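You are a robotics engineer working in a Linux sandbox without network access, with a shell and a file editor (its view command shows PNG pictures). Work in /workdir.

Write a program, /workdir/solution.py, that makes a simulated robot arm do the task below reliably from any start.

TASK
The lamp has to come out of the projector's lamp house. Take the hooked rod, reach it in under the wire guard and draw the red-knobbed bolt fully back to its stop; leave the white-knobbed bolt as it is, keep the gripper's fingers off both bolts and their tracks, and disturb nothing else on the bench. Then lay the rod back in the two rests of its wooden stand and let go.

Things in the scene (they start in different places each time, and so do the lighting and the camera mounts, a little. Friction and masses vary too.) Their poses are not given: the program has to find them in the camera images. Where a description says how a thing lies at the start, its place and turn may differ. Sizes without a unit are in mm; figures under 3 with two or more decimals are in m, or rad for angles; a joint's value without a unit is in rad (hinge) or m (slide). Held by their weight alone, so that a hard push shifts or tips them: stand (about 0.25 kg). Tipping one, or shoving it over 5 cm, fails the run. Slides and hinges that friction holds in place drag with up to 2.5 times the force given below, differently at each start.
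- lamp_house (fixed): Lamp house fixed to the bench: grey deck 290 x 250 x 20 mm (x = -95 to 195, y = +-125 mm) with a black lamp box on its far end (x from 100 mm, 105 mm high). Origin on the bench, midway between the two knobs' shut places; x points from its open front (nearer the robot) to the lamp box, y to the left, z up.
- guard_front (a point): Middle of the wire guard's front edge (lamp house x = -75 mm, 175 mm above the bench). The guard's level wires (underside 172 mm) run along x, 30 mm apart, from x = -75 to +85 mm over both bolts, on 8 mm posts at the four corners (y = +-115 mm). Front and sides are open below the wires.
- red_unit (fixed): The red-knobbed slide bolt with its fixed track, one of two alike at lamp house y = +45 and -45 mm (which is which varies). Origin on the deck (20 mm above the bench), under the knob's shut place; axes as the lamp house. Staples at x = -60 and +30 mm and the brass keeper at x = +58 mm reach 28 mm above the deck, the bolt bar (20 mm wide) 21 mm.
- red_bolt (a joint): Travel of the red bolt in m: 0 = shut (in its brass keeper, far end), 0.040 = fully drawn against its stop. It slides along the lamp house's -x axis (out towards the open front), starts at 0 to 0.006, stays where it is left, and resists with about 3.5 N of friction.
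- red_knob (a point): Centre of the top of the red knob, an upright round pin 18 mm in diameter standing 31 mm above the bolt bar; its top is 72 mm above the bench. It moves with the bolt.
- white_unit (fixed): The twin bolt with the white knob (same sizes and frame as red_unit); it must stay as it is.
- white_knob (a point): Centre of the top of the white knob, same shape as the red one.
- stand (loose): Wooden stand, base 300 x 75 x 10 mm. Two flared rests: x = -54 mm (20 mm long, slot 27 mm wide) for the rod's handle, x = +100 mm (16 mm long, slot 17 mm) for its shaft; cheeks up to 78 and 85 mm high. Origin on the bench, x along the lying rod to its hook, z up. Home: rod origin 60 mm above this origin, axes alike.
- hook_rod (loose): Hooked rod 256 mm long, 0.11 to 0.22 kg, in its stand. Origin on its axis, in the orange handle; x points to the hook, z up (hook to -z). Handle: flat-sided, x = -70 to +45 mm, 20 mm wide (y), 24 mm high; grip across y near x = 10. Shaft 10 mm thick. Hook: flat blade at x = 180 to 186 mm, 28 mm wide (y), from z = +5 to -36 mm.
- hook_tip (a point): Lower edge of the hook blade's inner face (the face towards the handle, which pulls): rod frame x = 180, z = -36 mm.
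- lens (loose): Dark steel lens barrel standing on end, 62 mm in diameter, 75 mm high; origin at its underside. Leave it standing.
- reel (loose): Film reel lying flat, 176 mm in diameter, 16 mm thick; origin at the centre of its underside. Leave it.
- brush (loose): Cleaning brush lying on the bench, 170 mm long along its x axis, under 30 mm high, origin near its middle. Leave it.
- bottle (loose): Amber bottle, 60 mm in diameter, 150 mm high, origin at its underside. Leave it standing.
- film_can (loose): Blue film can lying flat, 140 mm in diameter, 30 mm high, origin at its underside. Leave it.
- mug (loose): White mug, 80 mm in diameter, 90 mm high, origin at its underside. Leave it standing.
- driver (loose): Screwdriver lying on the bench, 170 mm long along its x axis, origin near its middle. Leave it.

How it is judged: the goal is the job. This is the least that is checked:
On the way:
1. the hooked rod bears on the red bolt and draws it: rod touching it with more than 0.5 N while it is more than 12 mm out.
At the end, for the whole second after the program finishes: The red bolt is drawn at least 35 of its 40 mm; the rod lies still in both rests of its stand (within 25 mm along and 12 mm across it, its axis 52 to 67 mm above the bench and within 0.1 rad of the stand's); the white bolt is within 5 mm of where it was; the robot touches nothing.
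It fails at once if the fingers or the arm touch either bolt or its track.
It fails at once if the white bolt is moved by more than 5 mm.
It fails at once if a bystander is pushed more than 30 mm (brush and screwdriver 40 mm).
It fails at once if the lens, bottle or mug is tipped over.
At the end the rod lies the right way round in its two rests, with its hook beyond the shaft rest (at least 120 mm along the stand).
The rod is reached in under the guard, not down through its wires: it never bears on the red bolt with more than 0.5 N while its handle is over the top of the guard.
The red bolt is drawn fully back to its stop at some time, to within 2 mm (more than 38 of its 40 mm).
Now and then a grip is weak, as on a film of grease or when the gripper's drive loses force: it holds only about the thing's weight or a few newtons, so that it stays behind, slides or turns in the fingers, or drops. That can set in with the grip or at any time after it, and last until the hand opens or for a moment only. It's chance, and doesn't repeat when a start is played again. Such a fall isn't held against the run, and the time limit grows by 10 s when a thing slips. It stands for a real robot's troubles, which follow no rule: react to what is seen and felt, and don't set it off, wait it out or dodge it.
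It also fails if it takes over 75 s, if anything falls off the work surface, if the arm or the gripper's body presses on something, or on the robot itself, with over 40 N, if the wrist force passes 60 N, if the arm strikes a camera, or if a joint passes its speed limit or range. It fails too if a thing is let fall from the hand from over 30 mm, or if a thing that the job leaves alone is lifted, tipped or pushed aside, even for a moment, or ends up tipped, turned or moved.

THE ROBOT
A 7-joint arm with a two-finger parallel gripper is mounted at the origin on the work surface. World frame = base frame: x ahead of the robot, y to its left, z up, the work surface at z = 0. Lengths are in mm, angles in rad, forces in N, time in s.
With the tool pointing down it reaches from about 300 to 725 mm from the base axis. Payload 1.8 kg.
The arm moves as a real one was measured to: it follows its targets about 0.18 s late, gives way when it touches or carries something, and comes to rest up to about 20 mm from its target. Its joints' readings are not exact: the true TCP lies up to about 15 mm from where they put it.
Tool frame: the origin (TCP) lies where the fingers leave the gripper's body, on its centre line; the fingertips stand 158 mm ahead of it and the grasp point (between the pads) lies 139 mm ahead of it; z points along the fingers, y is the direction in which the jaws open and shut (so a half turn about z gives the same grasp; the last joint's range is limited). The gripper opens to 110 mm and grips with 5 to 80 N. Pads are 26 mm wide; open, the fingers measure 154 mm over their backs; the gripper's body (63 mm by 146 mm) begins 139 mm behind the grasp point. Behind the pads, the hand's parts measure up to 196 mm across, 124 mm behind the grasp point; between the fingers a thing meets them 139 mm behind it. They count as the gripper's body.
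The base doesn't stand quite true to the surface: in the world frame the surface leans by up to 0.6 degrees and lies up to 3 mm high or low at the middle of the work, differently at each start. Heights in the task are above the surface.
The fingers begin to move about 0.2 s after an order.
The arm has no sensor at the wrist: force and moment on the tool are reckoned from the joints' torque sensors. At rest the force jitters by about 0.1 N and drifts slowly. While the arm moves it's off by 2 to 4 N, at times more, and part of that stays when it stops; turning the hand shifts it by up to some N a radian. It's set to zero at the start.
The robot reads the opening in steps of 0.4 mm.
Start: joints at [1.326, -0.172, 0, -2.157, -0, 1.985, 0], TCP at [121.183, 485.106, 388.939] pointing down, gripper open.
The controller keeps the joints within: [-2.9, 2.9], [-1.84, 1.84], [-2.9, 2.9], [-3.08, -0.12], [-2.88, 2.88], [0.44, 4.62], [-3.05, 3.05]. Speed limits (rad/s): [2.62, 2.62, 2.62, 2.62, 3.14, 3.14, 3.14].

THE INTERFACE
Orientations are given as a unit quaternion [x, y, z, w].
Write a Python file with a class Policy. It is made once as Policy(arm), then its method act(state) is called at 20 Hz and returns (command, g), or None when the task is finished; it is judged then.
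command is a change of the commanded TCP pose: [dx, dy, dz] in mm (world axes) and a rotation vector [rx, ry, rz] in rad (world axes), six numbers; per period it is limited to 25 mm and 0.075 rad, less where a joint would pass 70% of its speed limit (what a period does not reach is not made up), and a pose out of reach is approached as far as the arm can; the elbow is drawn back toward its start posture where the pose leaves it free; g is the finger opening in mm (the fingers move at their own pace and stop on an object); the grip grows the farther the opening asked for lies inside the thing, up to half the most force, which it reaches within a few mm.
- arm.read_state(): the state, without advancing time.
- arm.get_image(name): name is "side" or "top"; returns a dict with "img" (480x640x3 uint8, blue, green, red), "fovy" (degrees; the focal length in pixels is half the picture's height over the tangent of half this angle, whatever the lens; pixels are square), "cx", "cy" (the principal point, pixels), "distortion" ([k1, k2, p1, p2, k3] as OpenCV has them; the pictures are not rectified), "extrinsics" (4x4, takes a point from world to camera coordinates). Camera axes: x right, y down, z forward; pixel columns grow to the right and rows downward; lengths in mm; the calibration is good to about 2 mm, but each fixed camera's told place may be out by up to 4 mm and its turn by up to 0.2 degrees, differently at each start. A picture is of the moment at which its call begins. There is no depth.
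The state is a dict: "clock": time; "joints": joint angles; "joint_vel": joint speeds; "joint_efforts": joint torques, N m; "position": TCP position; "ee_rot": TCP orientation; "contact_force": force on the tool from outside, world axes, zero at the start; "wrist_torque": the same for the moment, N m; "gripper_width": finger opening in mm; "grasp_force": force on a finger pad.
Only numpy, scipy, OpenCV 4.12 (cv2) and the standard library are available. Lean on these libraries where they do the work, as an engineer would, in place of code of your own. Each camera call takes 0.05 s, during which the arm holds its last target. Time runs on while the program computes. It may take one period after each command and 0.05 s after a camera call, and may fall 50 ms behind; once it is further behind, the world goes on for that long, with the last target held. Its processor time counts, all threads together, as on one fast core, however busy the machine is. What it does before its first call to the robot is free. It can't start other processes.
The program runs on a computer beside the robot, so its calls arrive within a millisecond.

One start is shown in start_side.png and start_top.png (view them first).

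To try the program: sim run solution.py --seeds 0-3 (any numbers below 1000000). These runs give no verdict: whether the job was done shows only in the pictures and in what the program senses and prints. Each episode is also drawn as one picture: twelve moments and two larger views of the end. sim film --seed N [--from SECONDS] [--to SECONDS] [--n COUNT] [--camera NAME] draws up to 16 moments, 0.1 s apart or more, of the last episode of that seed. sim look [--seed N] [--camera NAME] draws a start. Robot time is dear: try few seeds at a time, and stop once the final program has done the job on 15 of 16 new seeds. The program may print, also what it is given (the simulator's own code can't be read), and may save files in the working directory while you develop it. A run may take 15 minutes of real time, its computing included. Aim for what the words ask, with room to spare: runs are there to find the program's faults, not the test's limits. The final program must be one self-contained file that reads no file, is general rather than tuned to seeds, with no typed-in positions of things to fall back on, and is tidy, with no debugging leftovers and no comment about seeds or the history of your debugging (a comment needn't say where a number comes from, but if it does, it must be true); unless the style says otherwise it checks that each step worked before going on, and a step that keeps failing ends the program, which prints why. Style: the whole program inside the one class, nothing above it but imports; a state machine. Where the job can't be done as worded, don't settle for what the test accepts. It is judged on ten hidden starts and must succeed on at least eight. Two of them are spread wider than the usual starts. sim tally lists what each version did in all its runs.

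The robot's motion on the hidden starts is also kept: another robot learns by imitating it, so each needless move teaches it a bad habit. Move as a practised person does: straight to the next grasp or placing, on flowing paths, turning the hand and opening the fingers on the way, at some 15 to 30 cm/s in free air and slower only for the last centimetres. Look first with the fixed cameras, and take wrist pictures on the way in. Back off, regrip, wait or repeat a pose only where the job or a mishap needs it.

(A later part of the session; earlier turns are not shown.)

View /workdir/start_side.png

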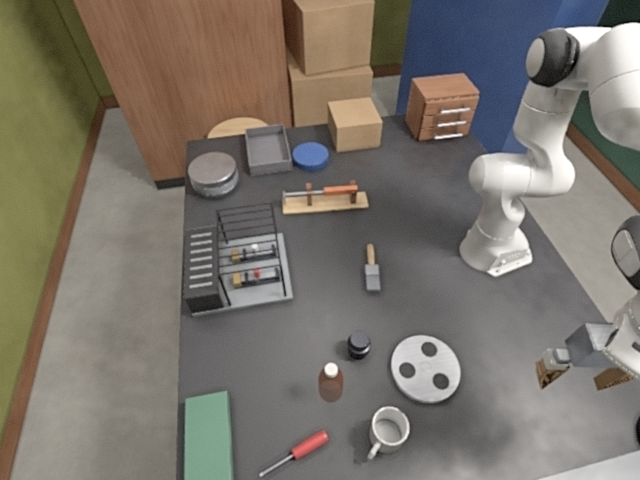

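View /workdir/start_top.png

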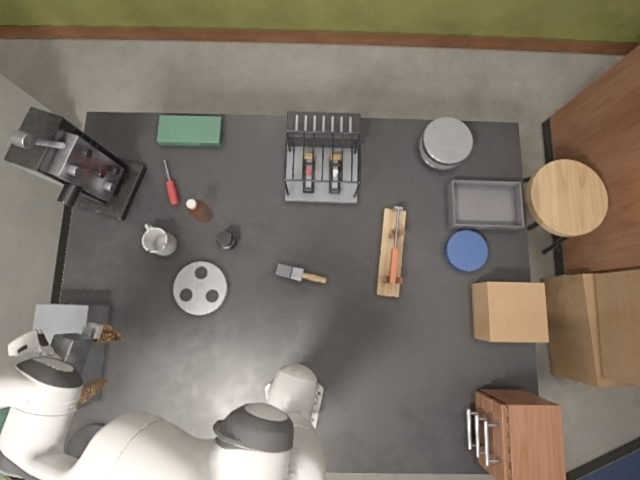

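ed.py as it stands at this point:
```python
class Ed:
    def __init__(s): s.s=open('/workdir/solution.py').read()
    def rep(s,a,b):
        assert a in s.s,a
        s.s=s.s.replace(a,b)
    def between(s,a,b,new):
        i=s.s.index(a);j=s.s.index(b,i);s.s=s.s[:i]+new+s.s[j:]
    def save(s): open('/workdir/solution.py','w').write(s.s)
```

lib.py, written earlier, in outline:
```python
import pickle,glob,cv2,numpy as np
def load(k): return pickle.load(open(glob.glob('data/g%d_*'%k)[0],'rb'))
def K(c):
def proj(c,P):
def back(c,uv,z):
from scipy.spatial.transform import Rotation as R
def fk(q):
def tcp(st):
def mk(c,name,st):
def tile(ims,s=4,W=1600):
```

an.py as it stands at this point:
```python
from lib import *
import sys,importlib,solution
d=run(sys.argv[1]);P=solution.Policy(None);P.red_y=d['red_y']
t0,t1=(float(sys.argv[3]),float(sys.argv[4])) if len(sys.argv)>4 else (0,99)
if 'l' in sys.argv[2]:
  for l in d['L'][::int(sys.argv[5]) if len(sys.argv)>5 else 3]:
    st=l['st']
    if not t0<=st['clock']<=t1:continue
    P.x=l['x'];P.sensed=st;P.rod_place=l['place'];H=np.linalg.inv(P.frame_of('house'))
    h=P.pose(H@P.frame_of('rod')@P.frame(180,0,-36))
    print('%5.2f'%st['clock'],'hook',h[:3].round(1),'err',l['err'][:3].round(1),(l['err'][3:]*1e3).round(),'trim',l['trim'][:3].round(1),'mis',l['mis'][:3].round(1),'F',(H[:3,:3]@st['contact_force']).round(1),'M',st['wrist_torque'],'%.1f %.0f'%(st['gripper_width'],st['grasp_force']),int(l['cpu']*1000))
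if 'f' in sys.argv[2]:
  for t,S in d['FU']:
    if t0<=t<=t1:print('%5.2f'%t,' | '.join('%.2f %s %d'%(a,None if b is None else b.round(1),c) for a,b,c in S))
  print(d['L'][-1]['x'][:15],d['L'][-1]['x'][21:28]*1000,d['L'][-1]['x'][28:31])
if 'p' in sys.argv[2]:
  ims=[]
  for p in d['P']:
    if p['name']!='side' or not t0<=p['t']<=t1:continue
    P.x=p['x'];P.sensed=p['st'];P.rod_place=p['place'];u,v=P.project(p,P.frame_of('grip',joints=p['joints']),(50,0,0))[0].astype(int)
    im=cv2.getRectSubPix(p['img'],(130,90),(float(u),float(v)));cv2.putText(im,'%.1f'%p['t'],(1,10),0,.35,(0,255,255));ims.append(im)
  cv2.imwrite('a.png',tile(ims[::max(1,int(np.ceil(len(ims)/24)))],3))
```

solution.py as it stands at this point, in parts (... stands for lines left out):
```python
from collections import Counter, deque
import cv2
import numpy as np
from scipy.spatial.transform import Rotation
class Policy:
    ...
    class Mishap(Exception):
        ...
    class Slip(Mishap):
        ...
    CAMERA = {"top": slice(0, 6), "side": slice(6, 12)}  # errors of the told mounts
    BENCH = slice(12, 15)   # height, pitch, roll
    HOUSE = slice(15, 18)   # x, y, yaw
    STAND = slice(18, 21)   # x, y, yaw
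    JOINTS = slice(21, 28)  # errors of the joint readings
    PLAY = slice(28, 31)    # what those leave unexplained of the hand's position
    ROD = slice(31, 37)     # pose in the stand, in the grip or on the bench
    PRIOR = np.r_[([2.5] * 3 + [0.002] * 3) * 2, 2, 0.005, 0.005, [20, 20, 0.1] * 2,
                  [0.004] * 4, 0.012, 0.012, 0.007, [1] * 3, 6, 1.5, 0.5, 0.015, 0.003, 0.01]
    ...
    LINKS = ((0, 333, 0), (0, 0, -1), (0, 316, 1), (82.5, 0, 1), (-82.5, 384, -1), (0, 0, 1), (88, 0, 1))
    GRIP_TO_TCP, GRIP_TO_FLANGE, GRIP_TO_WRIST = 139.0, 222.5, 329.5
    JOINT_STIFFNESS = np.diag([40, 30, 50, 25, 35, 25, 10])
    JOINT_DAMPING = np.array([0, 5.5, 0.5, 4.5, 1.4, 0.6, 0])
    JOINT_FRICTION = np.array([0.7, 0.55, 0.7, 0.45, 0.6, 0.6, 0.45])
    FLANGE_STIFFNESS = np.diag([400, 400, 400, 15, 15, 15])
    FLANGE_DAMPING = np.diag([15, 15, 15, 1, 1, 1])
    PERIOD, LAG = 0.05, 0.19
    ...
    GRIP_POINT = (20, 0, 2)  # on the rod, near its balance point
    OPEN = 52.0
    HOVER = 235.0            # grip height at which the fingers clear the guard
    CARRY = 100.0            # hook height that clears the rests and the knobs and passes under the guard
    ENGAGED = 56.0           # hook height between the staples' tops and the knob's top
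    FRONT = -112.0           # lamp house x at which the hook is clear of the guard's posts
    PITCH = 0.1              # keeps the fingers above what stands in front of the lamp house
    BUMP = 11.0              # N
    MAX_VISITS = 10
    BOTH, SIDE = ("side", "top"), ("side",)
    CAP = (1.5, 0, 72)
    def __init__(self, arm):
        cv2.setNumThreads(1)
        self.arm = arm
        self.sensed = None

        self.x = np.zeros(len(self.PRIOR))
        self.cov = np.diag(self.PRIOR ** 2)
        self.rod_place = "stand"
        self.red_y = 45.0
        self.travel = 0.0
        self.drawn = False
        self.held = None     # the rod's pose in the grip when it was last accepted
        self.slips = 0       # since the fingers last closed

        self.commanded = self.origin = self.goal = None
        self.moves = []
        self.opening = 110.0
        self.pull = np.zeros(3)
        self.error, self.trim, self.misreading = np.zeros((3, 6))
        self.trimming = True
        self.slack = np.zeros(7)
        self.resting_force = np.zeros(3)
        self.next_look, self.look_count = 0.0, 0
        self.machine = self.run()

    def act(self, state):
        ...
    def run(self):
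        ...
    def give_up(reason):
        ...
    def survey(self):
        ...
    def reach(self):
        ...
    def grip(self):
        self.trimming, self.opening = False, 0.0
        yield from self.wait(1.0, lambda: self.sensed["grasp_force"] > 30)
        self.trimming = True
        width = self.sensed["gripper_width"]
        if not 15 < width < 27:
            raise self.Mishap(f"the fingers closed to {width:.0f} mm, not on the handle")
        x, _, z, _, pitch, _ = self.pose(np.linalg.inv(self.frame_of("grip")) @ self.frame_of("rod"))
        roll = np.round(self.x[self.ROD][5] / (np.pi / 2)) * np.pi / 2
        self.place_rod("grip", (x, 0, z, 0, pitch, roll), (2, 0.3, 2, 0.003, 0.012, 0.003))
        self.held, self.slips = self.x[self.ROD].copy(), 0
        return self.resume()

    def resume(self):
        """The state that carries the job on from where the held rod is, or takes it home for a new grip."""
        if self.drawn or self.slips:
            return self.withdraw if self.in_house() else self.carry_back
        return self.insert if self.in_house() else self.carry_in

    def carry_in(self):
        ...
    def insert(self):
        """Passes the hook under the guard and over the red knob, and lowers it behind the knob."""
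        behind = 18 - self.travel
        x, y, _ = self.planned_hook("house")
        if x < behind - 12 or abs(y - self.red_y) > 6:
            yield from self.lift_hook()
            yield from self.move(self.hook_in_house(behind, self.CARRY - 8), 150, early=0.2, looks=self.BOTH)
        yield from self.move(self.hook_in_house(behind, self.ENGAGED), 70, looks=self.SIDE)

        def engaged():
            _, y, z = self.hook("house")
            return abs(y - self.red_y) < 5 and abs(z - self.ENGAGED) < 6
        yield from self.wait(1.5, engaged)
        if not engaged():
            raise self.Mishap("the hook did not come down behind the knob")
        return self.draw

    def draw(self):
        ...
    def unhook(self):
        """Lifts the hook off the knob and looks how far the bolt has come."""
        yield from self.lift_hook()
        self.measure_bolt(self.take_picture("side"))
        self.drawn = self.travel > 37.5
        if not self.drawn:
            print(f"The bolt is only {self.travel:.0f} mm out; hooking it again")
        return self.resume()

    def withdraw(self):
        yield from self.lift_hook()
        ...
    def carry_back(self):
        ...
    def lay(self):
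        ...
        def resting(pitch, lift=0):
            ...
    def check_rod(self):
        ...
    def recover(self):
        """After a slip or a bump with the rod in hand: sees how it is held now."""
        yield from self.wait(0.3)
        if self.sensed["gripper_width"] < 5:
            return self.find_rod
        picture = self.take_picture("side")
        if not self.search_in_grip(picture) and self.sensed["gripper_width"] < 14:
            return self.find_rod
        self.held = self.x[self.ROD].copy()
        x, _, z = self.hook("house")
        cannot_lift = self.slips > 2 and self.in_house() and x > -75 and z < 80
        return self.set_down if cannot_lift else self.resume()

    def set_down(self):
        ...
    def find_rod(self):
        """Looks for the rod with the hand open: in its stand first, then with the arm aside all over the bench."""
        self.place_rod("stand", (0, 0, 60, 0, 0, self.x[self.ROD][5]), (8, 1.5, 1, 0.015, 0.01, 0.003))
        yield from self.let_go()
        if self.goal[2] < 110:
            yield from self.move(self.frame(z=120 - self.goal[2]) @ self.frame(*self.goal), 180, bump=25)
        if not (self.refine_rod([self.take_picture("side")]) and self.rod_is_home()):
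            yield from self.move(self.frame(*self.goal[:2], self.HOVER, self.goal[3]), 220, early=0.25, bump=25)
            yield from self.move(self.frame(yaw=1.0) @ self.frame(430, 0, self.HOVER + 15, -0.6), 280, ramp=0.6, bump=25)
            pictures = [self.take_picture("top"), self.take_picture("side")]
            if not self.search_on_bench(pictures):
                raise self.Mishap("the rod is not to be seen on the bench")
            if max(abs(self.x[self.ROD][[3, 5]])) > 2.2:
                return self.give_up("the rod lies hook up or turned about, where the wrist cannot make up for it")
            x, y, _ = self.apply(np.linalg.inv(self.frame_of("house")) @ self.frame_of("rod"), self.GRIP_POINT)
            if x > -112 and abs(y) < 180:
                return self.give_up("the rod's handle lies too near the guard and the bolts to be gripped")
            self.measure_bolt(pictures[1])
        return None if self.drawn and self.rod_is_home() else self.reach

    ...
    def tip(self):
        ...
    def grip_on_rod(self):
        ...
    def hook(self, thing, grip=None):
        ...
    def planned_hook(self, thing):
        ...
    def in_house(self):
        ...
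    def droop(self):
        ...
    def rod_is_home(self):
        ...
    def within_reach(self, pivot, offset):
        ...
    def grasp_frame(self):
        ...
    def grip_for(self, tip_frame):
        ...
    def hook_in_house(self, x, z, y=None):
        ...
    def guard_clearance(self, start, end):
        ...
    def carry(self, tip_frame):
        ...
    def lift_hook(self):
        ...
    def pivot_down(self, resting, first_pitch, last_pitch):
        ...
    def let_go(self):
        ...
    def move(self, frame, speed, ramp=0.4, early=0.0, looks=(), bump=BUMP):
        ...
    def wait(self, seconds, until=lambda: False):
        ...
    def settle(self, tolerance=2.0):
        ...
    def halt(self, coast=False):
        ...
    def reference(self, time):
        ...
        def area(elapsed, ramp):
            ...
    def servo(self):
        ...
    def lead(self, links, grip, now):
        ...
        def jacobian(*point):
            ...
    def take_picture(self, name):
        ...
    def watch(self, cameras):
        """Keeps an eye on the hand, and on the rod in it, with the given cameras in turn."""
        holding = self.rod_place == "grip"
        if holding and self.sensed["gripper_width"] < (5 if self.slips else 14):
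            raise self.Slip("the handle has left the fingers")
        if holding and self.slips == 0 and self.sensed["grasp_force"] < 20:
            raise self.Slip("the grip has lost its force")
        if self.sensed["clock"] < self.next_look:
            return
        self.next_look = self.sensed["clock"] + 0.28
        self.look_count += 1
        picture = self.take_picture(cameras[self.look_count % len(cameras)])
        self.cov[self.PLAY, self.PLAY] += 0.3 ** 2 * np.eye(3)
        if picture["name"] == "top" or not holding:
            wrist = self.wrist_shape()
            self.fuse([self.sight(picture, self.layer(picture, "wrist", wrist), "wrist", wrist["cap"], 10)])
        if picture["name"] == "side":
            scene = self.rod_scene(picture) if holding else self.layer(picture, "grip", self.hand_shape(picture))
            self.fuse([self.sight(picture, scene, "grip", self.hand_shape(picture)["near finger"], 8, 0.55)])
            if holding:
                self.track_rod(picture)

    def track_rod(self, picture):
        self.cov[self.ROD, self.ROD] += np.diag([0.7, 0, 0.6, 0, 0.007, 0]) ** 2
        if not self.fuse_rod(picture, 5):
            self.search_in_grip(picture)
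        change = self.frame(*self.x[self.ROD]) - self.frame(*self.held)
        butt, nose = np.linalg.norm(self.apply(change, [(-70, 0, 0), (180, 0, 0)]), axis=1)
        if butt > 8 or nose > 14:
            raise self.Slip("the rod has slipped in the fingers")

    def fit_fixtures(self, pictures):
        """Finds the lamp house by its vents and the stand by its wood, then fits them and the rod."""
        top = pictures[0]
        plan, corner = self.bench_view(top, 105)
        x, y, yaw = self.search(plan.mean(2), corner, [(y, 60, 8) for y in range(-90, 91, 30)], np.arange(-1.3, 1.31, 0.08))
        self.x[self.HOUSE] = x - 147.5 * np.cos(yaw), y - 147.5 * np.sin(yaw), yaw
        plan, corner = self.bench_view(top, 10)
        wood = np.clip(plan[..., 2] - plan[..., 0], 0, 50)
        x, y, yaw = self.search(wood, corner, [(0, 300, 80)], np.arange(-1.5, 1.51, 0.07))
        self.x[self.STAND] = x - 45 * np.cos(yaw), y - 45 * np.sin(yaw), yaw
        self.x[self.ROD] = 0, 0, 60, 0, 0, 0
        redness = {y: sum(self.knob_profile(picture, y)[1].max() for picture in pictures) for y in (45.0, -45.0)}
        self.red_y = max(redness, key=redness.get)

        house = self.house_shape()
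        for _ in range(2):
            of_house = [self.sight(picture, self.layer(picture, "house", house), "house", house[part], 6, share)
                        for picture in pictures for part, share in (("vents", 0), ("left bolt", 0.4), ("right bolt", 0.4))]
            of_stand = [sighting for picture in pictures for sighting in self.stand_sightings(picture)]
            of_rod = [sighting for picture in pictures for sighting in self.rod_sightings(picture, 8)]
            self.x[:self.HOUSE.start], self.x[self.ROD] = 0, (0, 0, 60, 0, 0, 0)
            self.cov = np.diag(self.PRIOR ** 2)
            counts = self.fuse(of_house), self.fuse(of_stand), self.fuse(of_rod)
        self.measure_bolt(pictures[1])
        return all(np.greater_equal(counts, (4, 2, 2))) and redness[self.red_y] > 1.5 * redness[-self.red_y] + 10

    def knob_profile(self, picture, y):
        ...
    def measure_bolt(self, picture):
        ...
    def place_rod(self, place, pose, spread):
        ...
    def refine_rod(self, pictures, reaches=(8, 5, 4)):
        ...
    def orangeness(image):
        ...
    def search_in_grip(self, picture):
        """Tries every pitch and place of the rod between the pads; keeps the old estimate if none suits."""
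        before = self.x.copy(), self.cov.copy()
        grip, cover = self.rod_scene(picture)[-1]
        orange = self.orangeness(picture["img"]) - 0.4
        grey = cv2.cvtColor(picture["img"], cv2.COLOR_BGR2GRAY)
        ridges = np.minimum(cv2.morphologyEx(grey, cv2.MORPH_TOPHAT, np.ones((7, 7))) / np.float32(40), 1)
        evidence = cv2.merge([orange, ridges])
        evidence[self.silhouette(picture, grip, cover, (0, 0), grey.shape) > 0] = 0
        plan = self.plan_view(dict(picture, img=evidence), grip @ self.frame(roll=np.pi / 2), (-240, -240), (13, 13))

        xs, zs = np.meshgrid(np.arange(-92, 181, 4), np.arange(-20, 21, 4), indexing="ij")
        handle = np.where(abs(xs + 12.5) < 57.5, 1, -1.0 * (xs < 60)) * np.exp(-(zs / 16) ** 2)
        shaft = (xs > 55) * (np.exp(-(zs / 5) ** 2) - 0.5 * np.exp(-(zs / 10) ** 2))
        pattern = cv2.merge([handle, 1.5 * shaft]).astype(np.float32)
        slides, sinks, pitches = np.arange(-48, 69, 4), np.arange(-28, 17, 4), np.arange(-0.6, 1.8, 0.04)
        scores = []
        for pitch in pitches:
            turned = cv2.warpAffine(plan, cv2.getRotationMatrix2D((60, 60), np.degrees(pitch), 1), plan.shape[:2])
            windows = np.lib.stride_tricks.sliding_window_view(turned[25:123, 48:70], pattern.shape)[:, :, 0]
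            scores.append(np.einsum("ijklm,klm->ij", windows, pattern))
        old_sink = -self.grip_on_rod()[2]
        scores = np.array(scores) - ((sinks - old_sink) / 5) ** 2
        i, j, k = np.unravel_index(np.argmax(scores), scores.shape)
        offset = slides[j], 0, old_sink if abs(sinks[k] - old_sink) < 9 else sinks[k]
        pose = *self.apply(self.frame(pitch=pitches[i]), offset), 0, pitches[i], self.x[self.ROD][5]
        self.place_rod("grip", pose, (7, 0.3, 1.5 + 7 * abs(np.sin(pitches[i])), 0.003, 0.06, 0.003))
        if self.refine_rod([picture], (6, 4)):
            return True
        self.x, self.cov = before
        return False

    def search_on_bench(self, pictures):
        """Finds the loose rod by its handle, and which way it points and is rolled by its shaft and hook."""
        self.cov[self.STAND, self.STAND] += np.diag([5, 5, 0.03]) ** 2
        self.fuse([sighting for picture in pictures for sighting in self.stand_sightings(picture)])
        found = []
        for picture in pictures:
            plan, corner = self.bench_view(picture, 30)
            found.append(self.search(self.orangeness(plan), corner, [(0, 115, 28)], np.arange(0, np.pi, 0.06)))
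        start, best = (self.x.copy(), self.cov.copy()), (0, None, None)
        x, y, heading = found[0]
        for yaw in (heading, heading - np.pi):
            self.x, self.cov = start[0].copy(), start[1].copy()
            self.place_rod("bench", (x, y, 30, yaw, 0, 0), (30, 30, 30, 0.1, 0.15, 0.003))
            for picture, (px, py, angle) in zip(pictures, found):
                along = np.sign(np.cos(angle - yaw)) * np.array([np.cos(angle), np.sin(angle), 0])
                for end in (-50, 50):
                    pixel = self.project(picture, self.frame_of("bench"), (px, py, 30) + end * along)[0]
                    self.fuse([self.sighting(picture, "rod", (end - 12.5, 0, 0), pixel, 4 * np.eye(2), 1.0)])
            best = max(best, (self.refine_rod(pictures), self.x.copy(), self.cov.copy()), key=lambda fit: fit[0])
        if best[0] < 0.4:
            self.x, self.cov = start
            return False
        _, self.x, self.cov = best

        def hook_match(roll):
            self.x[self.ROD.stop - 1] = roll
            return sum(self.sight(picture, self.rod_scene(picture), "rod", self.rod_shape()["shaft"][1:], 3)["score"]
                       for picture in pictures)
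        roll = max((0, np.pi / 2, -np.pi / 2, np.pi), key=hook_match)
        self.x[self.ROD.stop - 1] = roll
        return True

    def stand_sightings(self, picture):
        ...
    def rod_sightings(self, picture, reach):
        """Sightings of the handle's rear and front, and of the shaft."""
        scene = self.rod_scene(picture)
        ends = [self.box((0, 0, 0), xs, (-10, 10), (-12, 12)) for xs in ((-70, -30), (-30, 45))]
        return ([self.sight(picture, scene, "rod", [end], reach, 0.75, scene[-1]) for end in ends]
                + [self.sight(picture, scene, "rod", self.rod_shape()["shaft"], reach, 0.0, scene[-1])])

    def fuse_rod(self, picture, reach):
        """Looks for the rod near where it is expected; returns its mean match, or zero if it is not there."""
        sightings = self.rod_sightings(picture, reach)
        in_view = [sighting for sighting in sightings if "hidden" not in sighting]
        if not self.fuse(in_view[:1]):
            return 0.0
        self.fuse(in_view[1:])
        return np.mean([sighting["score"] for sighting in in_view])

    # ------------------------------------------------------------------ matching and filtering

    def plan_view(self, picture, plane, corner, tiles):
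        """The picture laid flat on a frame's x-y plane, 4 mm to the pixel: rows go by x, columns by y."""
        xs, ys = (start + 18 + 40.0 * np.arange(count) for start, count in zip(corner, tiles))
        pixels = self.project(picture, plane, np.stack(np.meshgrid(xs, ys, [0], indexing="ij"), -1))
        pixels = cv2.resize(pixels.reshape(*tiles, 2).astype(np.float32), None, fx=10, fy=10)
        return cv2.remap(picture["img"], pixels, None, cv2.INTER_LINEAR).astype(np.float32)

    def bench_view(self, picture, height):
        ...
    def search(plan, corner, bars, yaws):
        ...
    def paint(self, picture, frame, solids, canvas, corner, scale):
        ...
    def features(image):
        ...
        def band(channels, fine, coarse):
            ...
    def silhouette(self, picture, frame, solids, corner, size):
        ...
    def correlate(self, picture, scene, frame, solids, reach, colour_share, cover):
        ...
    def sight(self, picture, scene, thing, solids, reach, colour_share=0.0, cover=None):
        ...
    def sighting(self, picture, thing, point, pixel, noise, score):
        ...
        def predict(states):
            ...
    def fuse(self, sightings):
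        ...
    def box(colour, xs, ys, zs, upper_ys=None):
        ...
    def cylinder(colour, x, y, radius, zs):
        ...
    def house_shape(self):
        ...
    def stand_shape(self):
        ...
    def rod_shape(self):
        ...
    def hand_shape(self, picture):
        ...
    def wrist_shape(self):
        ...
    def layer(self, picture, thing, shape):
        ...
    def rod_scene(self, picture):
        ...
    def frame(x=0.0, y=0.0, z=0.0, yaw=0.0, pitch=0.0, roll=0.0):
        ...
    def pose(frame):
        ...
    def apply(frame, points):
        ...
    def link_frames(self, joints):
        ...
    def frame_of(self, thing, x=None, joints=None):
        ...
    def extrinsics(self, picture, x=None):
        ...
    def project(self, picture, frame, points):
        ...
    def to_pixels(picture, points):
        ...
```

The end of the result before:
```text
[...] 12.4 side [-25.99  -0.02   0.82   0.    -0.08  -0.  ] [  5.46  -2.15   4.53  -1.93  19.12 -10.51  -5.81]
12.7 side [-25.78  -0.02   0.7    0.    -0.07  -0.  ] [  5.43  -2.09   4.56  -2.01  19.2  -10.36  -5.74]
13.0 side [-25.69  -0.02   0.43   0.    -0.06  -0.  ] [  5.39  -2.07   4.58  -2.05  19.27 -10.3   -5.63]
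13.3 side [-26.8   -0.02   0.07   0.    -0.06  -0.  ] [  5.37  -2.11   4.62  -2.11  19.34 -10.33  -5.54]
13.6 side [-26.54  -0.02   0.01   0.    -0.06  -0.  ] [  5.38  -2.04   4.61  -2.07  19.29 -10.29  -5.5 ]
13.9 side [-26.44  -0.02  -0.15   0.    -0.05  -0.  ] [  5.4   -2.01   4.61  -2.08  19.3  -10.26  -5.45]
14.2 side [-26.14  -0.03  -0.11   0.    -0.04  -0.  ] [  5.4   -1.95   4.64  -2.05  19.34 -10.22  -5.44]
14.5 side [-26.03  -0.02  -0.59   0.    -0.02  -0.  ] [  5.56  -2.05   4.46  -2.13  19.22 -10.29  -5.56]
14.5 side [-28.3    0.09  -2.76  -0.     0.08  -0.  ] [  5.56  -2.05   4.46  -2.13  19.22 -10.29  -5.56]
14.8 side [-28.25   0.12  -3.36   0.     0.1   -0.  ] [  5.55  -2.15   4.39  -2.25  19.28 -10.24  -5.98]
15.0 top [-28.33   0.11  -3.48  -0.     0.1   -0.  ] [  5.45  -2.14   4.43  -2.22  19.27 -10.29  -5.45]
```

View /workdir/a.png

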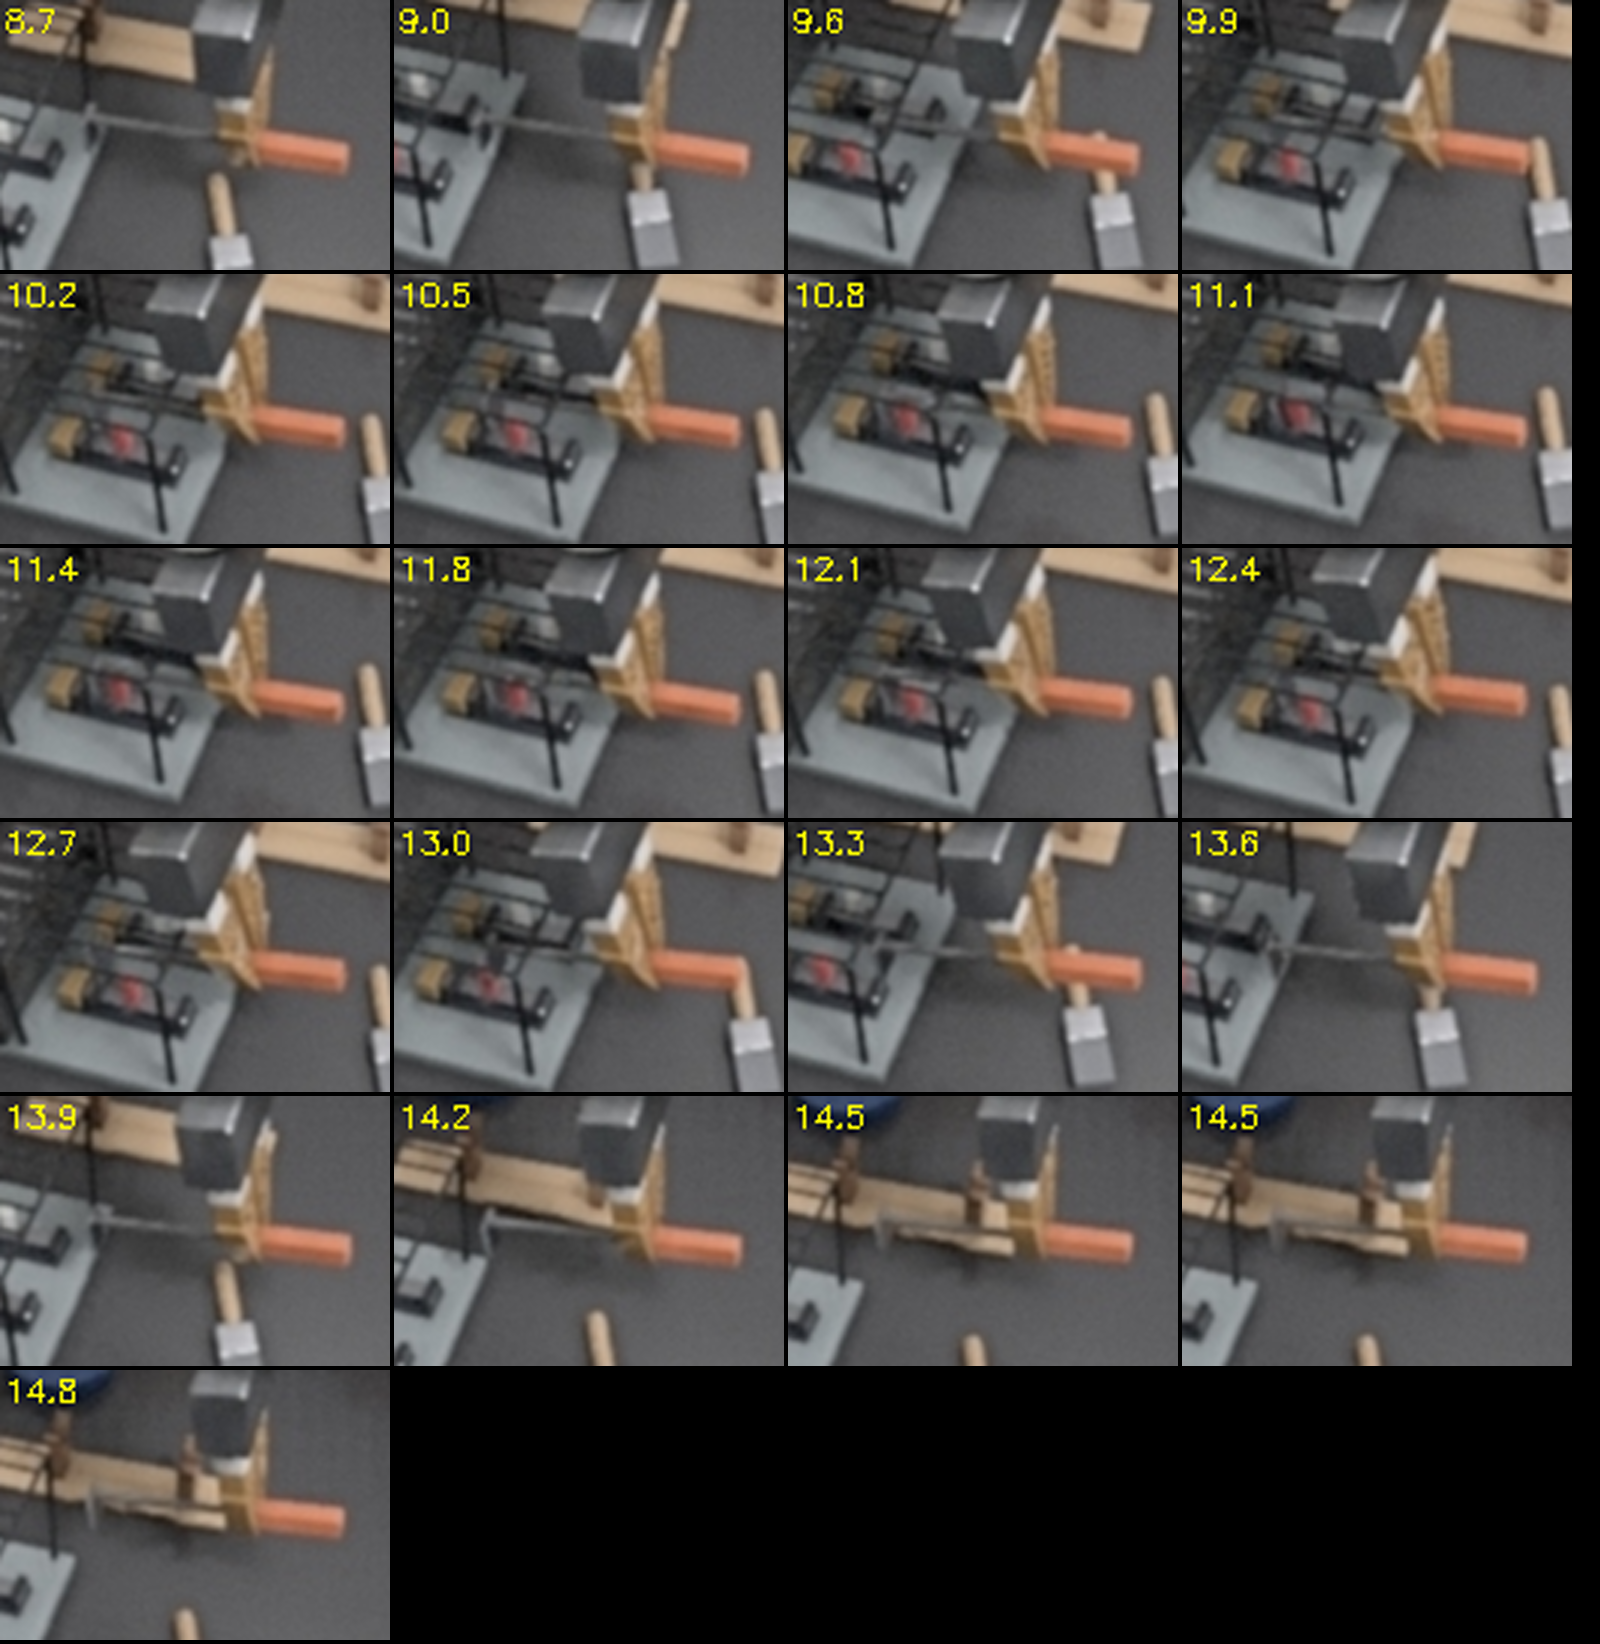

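```bash
cd /workdir; python3 - <<'E'
from ed import *
e=Ed()
e.between("    def fuse_rod","    # ------------------------------------------------------------------ matching",'''    def fuse_rod(self, picture, reach):
        """Looks for the rod near where it is expected; returns its mean match, or zero if it is not there.

        The handle decides. The steel shaft's look depends on the light, so it counts only when it is very clear.
        """
        *handle, shaft = self.rod_sightings(picture, reach)
        in_view = [sighting for sighting in handle if "hidden" not in sighting]
        if not self.fuse(in_view[:1]):
            return 0.0
        self.fuse(in_view[1:] + [shaft] * (shaft["score"] > 0.66))
        return np.mean([sighting["score"] for sighting in in_view + [shaft]])

''')
e.between("    def track_rod","    def fit_fixtures",'''    def track_rod(self, picture):
        self.cov[self.ROD, self.ROD] += np.diag([0.5, 0, 0.2, 0, 0.005, 0]) ** 2
        if not self.fuse_rod(picture, 5):
            self.search_in_grip(picture)
        if self.slipped_by(self.held) > 7:
            raise self.Slip("the rod has slipped in the fingers")

    def slipped_by(self, earlier):
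        """How far the handle's end has moved in the grip since the rod had an earlier pose."""
        return np.linalg.norm(self.apply(self.frame(*self.x[self.ROD]) - self.frame(*earlier), (-70, 0, 0)))

''')
e.rep('''        evidence = cv2.merge([orange, ridges])
''','''        colourless = cv2.cvtColor(picture["img"], cv2.COLOR_BGR2HSV)[..., 1] < 40
        evidence = cv2.merge([orange, ridges * colourless])
''')
e.rep("1.5 * shaft","shaft")
e.between("        roll = np.round(self.x[self.ROD][5]","        return self.resume()",'''        roll = self.likely_roll if width > 19.8 else 0  # the handle is thicker when the rod lies on its side
        self.place_rod("grip", (x, 0, z, 0, pitch, roll), (2, 0.3, 2, 0.003, 0.012, 0.003))
        self.gripped = self.held = self.x[self.ROD].copy()
        self.slips, self.poor_grip = 0, False
''')
e.rep('''        self.held = None     # the rod's pose in the grip when it was last accepted
        self.slips = 0       # since the fingers last closed
''','''        self.likely_roll = np.pi / 2  # of the rod, should it lie on its side
        self.gripped = self.held = None  # its pose in the grip when the fingers closed, and after the last slip
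        self.slips, self.poor_grip = 0, False
''')
e.rep("if self.drawn or self.slips:","if self.drawn or self.poor_grip:")
e.rep('''        self.held = self.x[self.ROD].copy()
        x, _, z = self.hook("house")
''','''        self.held = self.x[self.ROD].copy()
        self.poor_grip |= self.slips > 1 or self.slipped_by(self.gripped) > 11 or self.sensed["grasp_force"] < 20
        self.poor_grip |= abs(self.hook("stand")[1]) < 30
        x, _, z = self.hook("house")
''')
e.rep('''if holding and self.slips == 0 and self.sensed''','''if holding and not self.poor_grip and self.sensed''')
e.rep('''(5 if self.slips else 14)''','''(5 if self.poor_grip else 14)''')
e.rep('''self.sensed["grasp_force"] < 20
        self.poor_grip |= abs(self.hook("stand")[1]) < 30''','''self.sensed["grasp_force"] < 20
        self.poor_grip |= self.sensed["gripper_width"] < 14 or abs(self.hook("stand")[1]) < 30''')
e.rep('''        roll = max((0, np.pi / 2, -np.pi / 2, np.pi), key=hook_match)
        self.x[self.ROD.stop - 1] = roll
''','''        self.likely_roll = max((np.pi / 2, -np.pi / 2), key=hook_match)
        self.x[self.ROD.stop - 1] = 0
''')
e.rep('''            if max(abs(self.x[self.ROD][[3, 5]])) > 2.2:
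                return self.give_up("the rod lies hook up or turned about, where the wrist cannot make up for it")
''','''            if abs(self.x[self.ROD][3]) > 2.2:
                return self.give_up("the rod lies turned about, farther than the wrist can follow")
''')
e.rep('''        yield from self.lift_hook()
        self.measure_bolt(self.take_picture("side"))
''','''        yield from self.lift_hook()
        before = self.travel
        self.measure_bolt(self.take_picture("side"))
''')
e.rep('''hooking it again")
''','''hooking it again")
            if self.travel < before + 3:  # a rod on its side may have its hook on the other side
                self.likely_roll *= -1
                self.x[self.ROD.stop - 1] *= -1
''')
e.save()
E
cat > rp.py <<'E'
from lib import *
import solution,sys,time
class Arm:
    def read_state(s):return dict(s.p['st'],joints=s.p['joints'],gripper_width=s.p['opening'])
    def get_image(s,n):return s.p
for r in sys.argv[1:]:
    d=run(r);A=Arm();P=solution.Policy(A);P.sensed=d['P'][0]['st'];P.fit_fixtures(d['P'][:2]);D=[];ev=[];tr=[];ns=[0]
    f=P.search_in_grip
    def cnt(p):ns[0]+=1;return f(p)
    P.search_in_grip=cnt
    for p in d['P'][2:]:
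        A.p=p;P.sensed=dict(p['st'],grasp_force=40,gripper_width=17.8)
        if p['place']=='grip' and P.rod_place!='grip':
            l=[l for l in d['L'] if l['place']=='grip'][0];P.sensed=dict(l['st'],grasp_force=40,gripper_width=17.8)
            x,_,z,_,pt,_=P.pose(np.linalg.inv(P.frame_of('grip'))@P.frame_of('rod'));P.place_rod('grip',(x,0,z,0,pt,0),(2,.3,2,.003,.012,.003));P.held=P.gripped=P.x[P.ROD].copy()
        if p['place']!='grip' and P.rod_place=='grip':break
        P.next_look=-1
        try:P.watch((p['name'],))
        except P.Mishap as m:
            ev.append((round(p['t'],1),P.x[P.ROD][[0,2,4]].round(2).tolist()));P.held=P.x[P.ROD].copy()
            if len(ev)>3:break
        if P.rod_place=='grip' and not ev:D.append(np.r_[P.slipped_by(P.gripped),(P.x[P.ROD]-P.gripped)[[0,2,4]]*[1,1,160]])
    D=np.array(D);print(r,'max',D.max(0).round(1),'min',D.min(0).round(1)[1:],'searches',ns[0],ev)
E
for r in "0 1 2 3" "5 6 7 8" "12 13 14 15" "16 17 18"; do python3 rp.py $r > "rp_$r.txt" & done; wait; cat rp_*.txt
```

```text
0 max [ 2.1  1.3  2.5 -0.5] min [-0.2  0.1 -3.5] searches 0 []
1 max [ 2.6 -0.2  1.3  0.8] min [-2.6  0.4 -2. ] searches 0 []
2 max [ 3.  -0.5  1.6  0.7] min [-3.   0.5 -3.3] searches 0 []
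3 max [ 3.  -0.2  2.1  1.7] min [-0.6  1.1  0.2] searches 6 [(7.4, [-14.24, 0.01, 0.27]), (8.5, [-13.54, 1.96, 0.35]), (10.7, [-17.3, 0.45, 0.18]), (12.0, [-21.98, -7.05, -0.18])]
12 max [3.  0.4 1.3 3.8] min [-0.6  0.2  0.2] searches 4 [(12.3, [-12.22, -3.97, -0.04]), (14.6, [-7.0, -8.76, 0.55]), (15.5, [-3.04, -9.85, 0.89]), (15.7, [-6.02, -15.18, 1.2])]
13 max [2.3 0.7 2.  0.6] min [ 0.1  0.6 -0.3] searches 3 [(7.7, [-18.23, -7.74, -0.57])]
14 max [ 1.4  1.4 -0.1  0.3] min [ 1.  -0.3  0.1] searches 3 [(6.6, [-19.7, -24.02, -0.02])]
15 max [ 2.6  1.8  0.  -0. ] min [ 1.1 -1.3 -1.5] searches 1 [(7.5, [-27.89, -4.86, -0.05]), (7.8, [-20.37, -4.73, -0.04])]
16 max [1.9 0.5 0.2 1.2] min [-1.3 -0.9 -2.9] searches 3 [(12.2, [-4.26, -32.09, -0.45])]
17 max [1.7 0.5 1.1 0.1] min [-1.6 -0.  -3. ] searches 2 [(18.5, [-17.22, -43.98, -0.27]), (18.8, [-18.41, -27.55, -0.03])]
18 max [ 6.9 -0.3  0.5  3.2] min [-6.9 -0.8 -0.7] searches 0 [(14.8, [-27.88, -1.94, 0.02])]
5 max [2.2 2.1 0.9 0.3] min [-0.1  0.3 -4.1] searches 0 []
6 max [3.  1.  3.  0.4] min [-0.3  1.5 -3. ] searches 0 []
7 max [2.6 0.5 1.2 0.7] min [-2.5 -0.5 -4.7] searches 0 []
8 max [3.8 3.7 2.5 2.1] min [-0.9  0.6 -2.3] searches 0 []
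```

```bash
cd /workdir; python3 - <<'E'
from ed import *
e=Ed()
e.between("    def track_rod","    def slipped_by",'''    def track_rod(self, picture):
        """Follows the rod in the grip. A small slip is believed only when a second picture shows it too."""
        self.cov[self.ROD, self.ROD] += np.diag([0.5, 0, 0.2, 0, 0.005, 0]) ** 2
        before = self.x.copy(), self.cov.copy()
        if not self.fuse_rod(picture, 5):
            self.search_in_grip(picture)
        slip = self.slipped_by(self.held)
        if slip > (7 if self.suspicious else 15):
            raise self.Slip("the rod has slipped in the fingers")
        self.suspicious = slip > 7
        if self.suspicious:
            self.x, self.cov = before
            self.next_look -= 0.1

''')
e.rep("        self.slips, self.poor_grip = 0, False\n\n","        self.slips, self.poor_grip, self.suspicious = 0, False, False\n\n")
e.rep('''        return ([self.sight(picture, scene, "rod", [end], reach, 0.75, scene[-1]) for end in ends]
                + [self.sight(picture, scene, "rod", self.rod_shape()["shaft"], reach, 0.0, scene[-1])])
''','''        rear, front = (self.sight(picture, scene, "rod", [end], reach, 0.75, scene[-1]) for end in ends)
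        if self.rod_place == "grip" and "noise" in front:  # the finger hides where the front ends
            along = np.diff(self.project(picture, self.frame_of("rod", joints=picture["joints"]), [(0, 0, 0), (15, 0, 0)]), axis=0)
            front["noise"] += along.T @ along
        return [rear, front, self.sight(picture, scene, "rod", self.rod_shape()["shaft"], reach, 0.0, scene[-1])]
''')
e.save()
E
for r in "0 1 2 3" "5 6 7 8" "12 13 14 15" "16 17 18"; do python3 rp.py $r > "rp_$r.txt" & done; wait; cat rp_*.txt; python3 an.py 15 fp 7 8 | cut -c1-150
```

View /workdir/a.png

```text
0 max [ 2.3  1.5  2.6 -0.2] min [ 0.2  0.1 -3.2] searches 0 []
1 max [2.4 0.1 1.4 1.1] min [-2.2  0.5 -1.4] searches 0 []
2 max [ 3.1 -0.4  1.6  0.7] min [-3.   0.5 -3.4] searches 0 []
3 max [3.  0.1 2.2 1.7] min [-0.3  1.1  0.2] searches 6 [(7.4, [-14.57, 0.06, 0.27]), (8.9, [-13.58, 1.26, 0.38]), (10.7, [-17.29, 0.51, 0.18]), (12.0, [-21.96, -7.0, -0.18])]
12 max [3.  0.5 1.4 3.6] min [-0.6  0.2 -0.2] searches 5 [(12.5, [-10.5, -4.63, -0.05]), (14.6, [-6.98, -9.72, 0.57]), (15.5, [-2.99, -10.01, 0.89]), (15.7, [-6.21, -14.8, 1.2])]
13 max [2.5 1.1 2.  0.7] min [ 0.5  0.6 -0.2] searches 3 [(7.7, [-18.05, -7.83, -0.57])]
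14 max [ 1.5  1.5 -0.1  0.4] min [ 1.  -0.3  0.1] searches 3 [(6.6, [-17.98, -24.02, -0.02])]
15 max [5.3 4.7 0.  0.1] min [ 1.3 -2.5 -2.8] searches 2 []
16 max [1.4 0.5 0.1 1.2] min [-1.1 -0.9 -2.4] searches 3 [(12.2, [-3.74, -31.88, -0.45])]
17 max [ 2.7  0.7  0.9 -0.2] min [-2.6 -0.  -3.1] searches 2 [(18.5, [-15.57, -43.46, -0.26]), (18.8, [-18.85, -27.66, -0.03])]
18 max [ 5.3 -0.7  0.5  0.6] min [-5.3 -0.7 -0.7] searches 0 []
5 max [2.  1.7 0.8 0.1] min [ 0.   0.4 -4.4] searches 0 []
6 max [3.3 1.1 3.1 0.4] min [-0.2  1.5 -2.9] searches 0 []
7 max [2.6 0.6 1.2 0.7] min [-2.5 -0.5 -4.7] searches 0 []
8 max [3.9 3.7 2.5 2.1] min [-0.8  0.6 -2.2] searches 0 []
 7.17 0.49 [ 0.4 -0.9] 1
 7.17 0.50 [-0.7 -0.5] 1
 7.17 0.57 [ 0.4 -0.5] 2 | 0.68 [ 0.5 -0.3] 2
 7.47 0.36 [ 0. -1.] 0
 7.47 0.54 [3.1 0.8] 0
 7.47 0.50 [3.8 0.8] 1
 7.47 0.51 [-2.8  0.5] 2 | 0.65 [-3.3  1. ] 2
 7.47 0.53 [2.6 0.6] 1
 7.47 0.47 [-2.6  0.4] 2 | 0.67 [-3.5  1. ] 2
 7.77 0.36 [ 0.7 -0. ] 0
 7.77 0.61 [-1.4 -0. ] 1
 7.77 0.66 [-0.5  0.1] 2 | 0.81 [-0.5  0.1] 2
[-1.76  0.77 -1.61 -0.    0.   -0.    4.05  1.57  0.36  0.    0.    0.   -2.47 -0.    0.01] [ 7.03  5.35  5.09 -1.02 20.07 -7.37 -3.2 ] [-0.73  0.99
```

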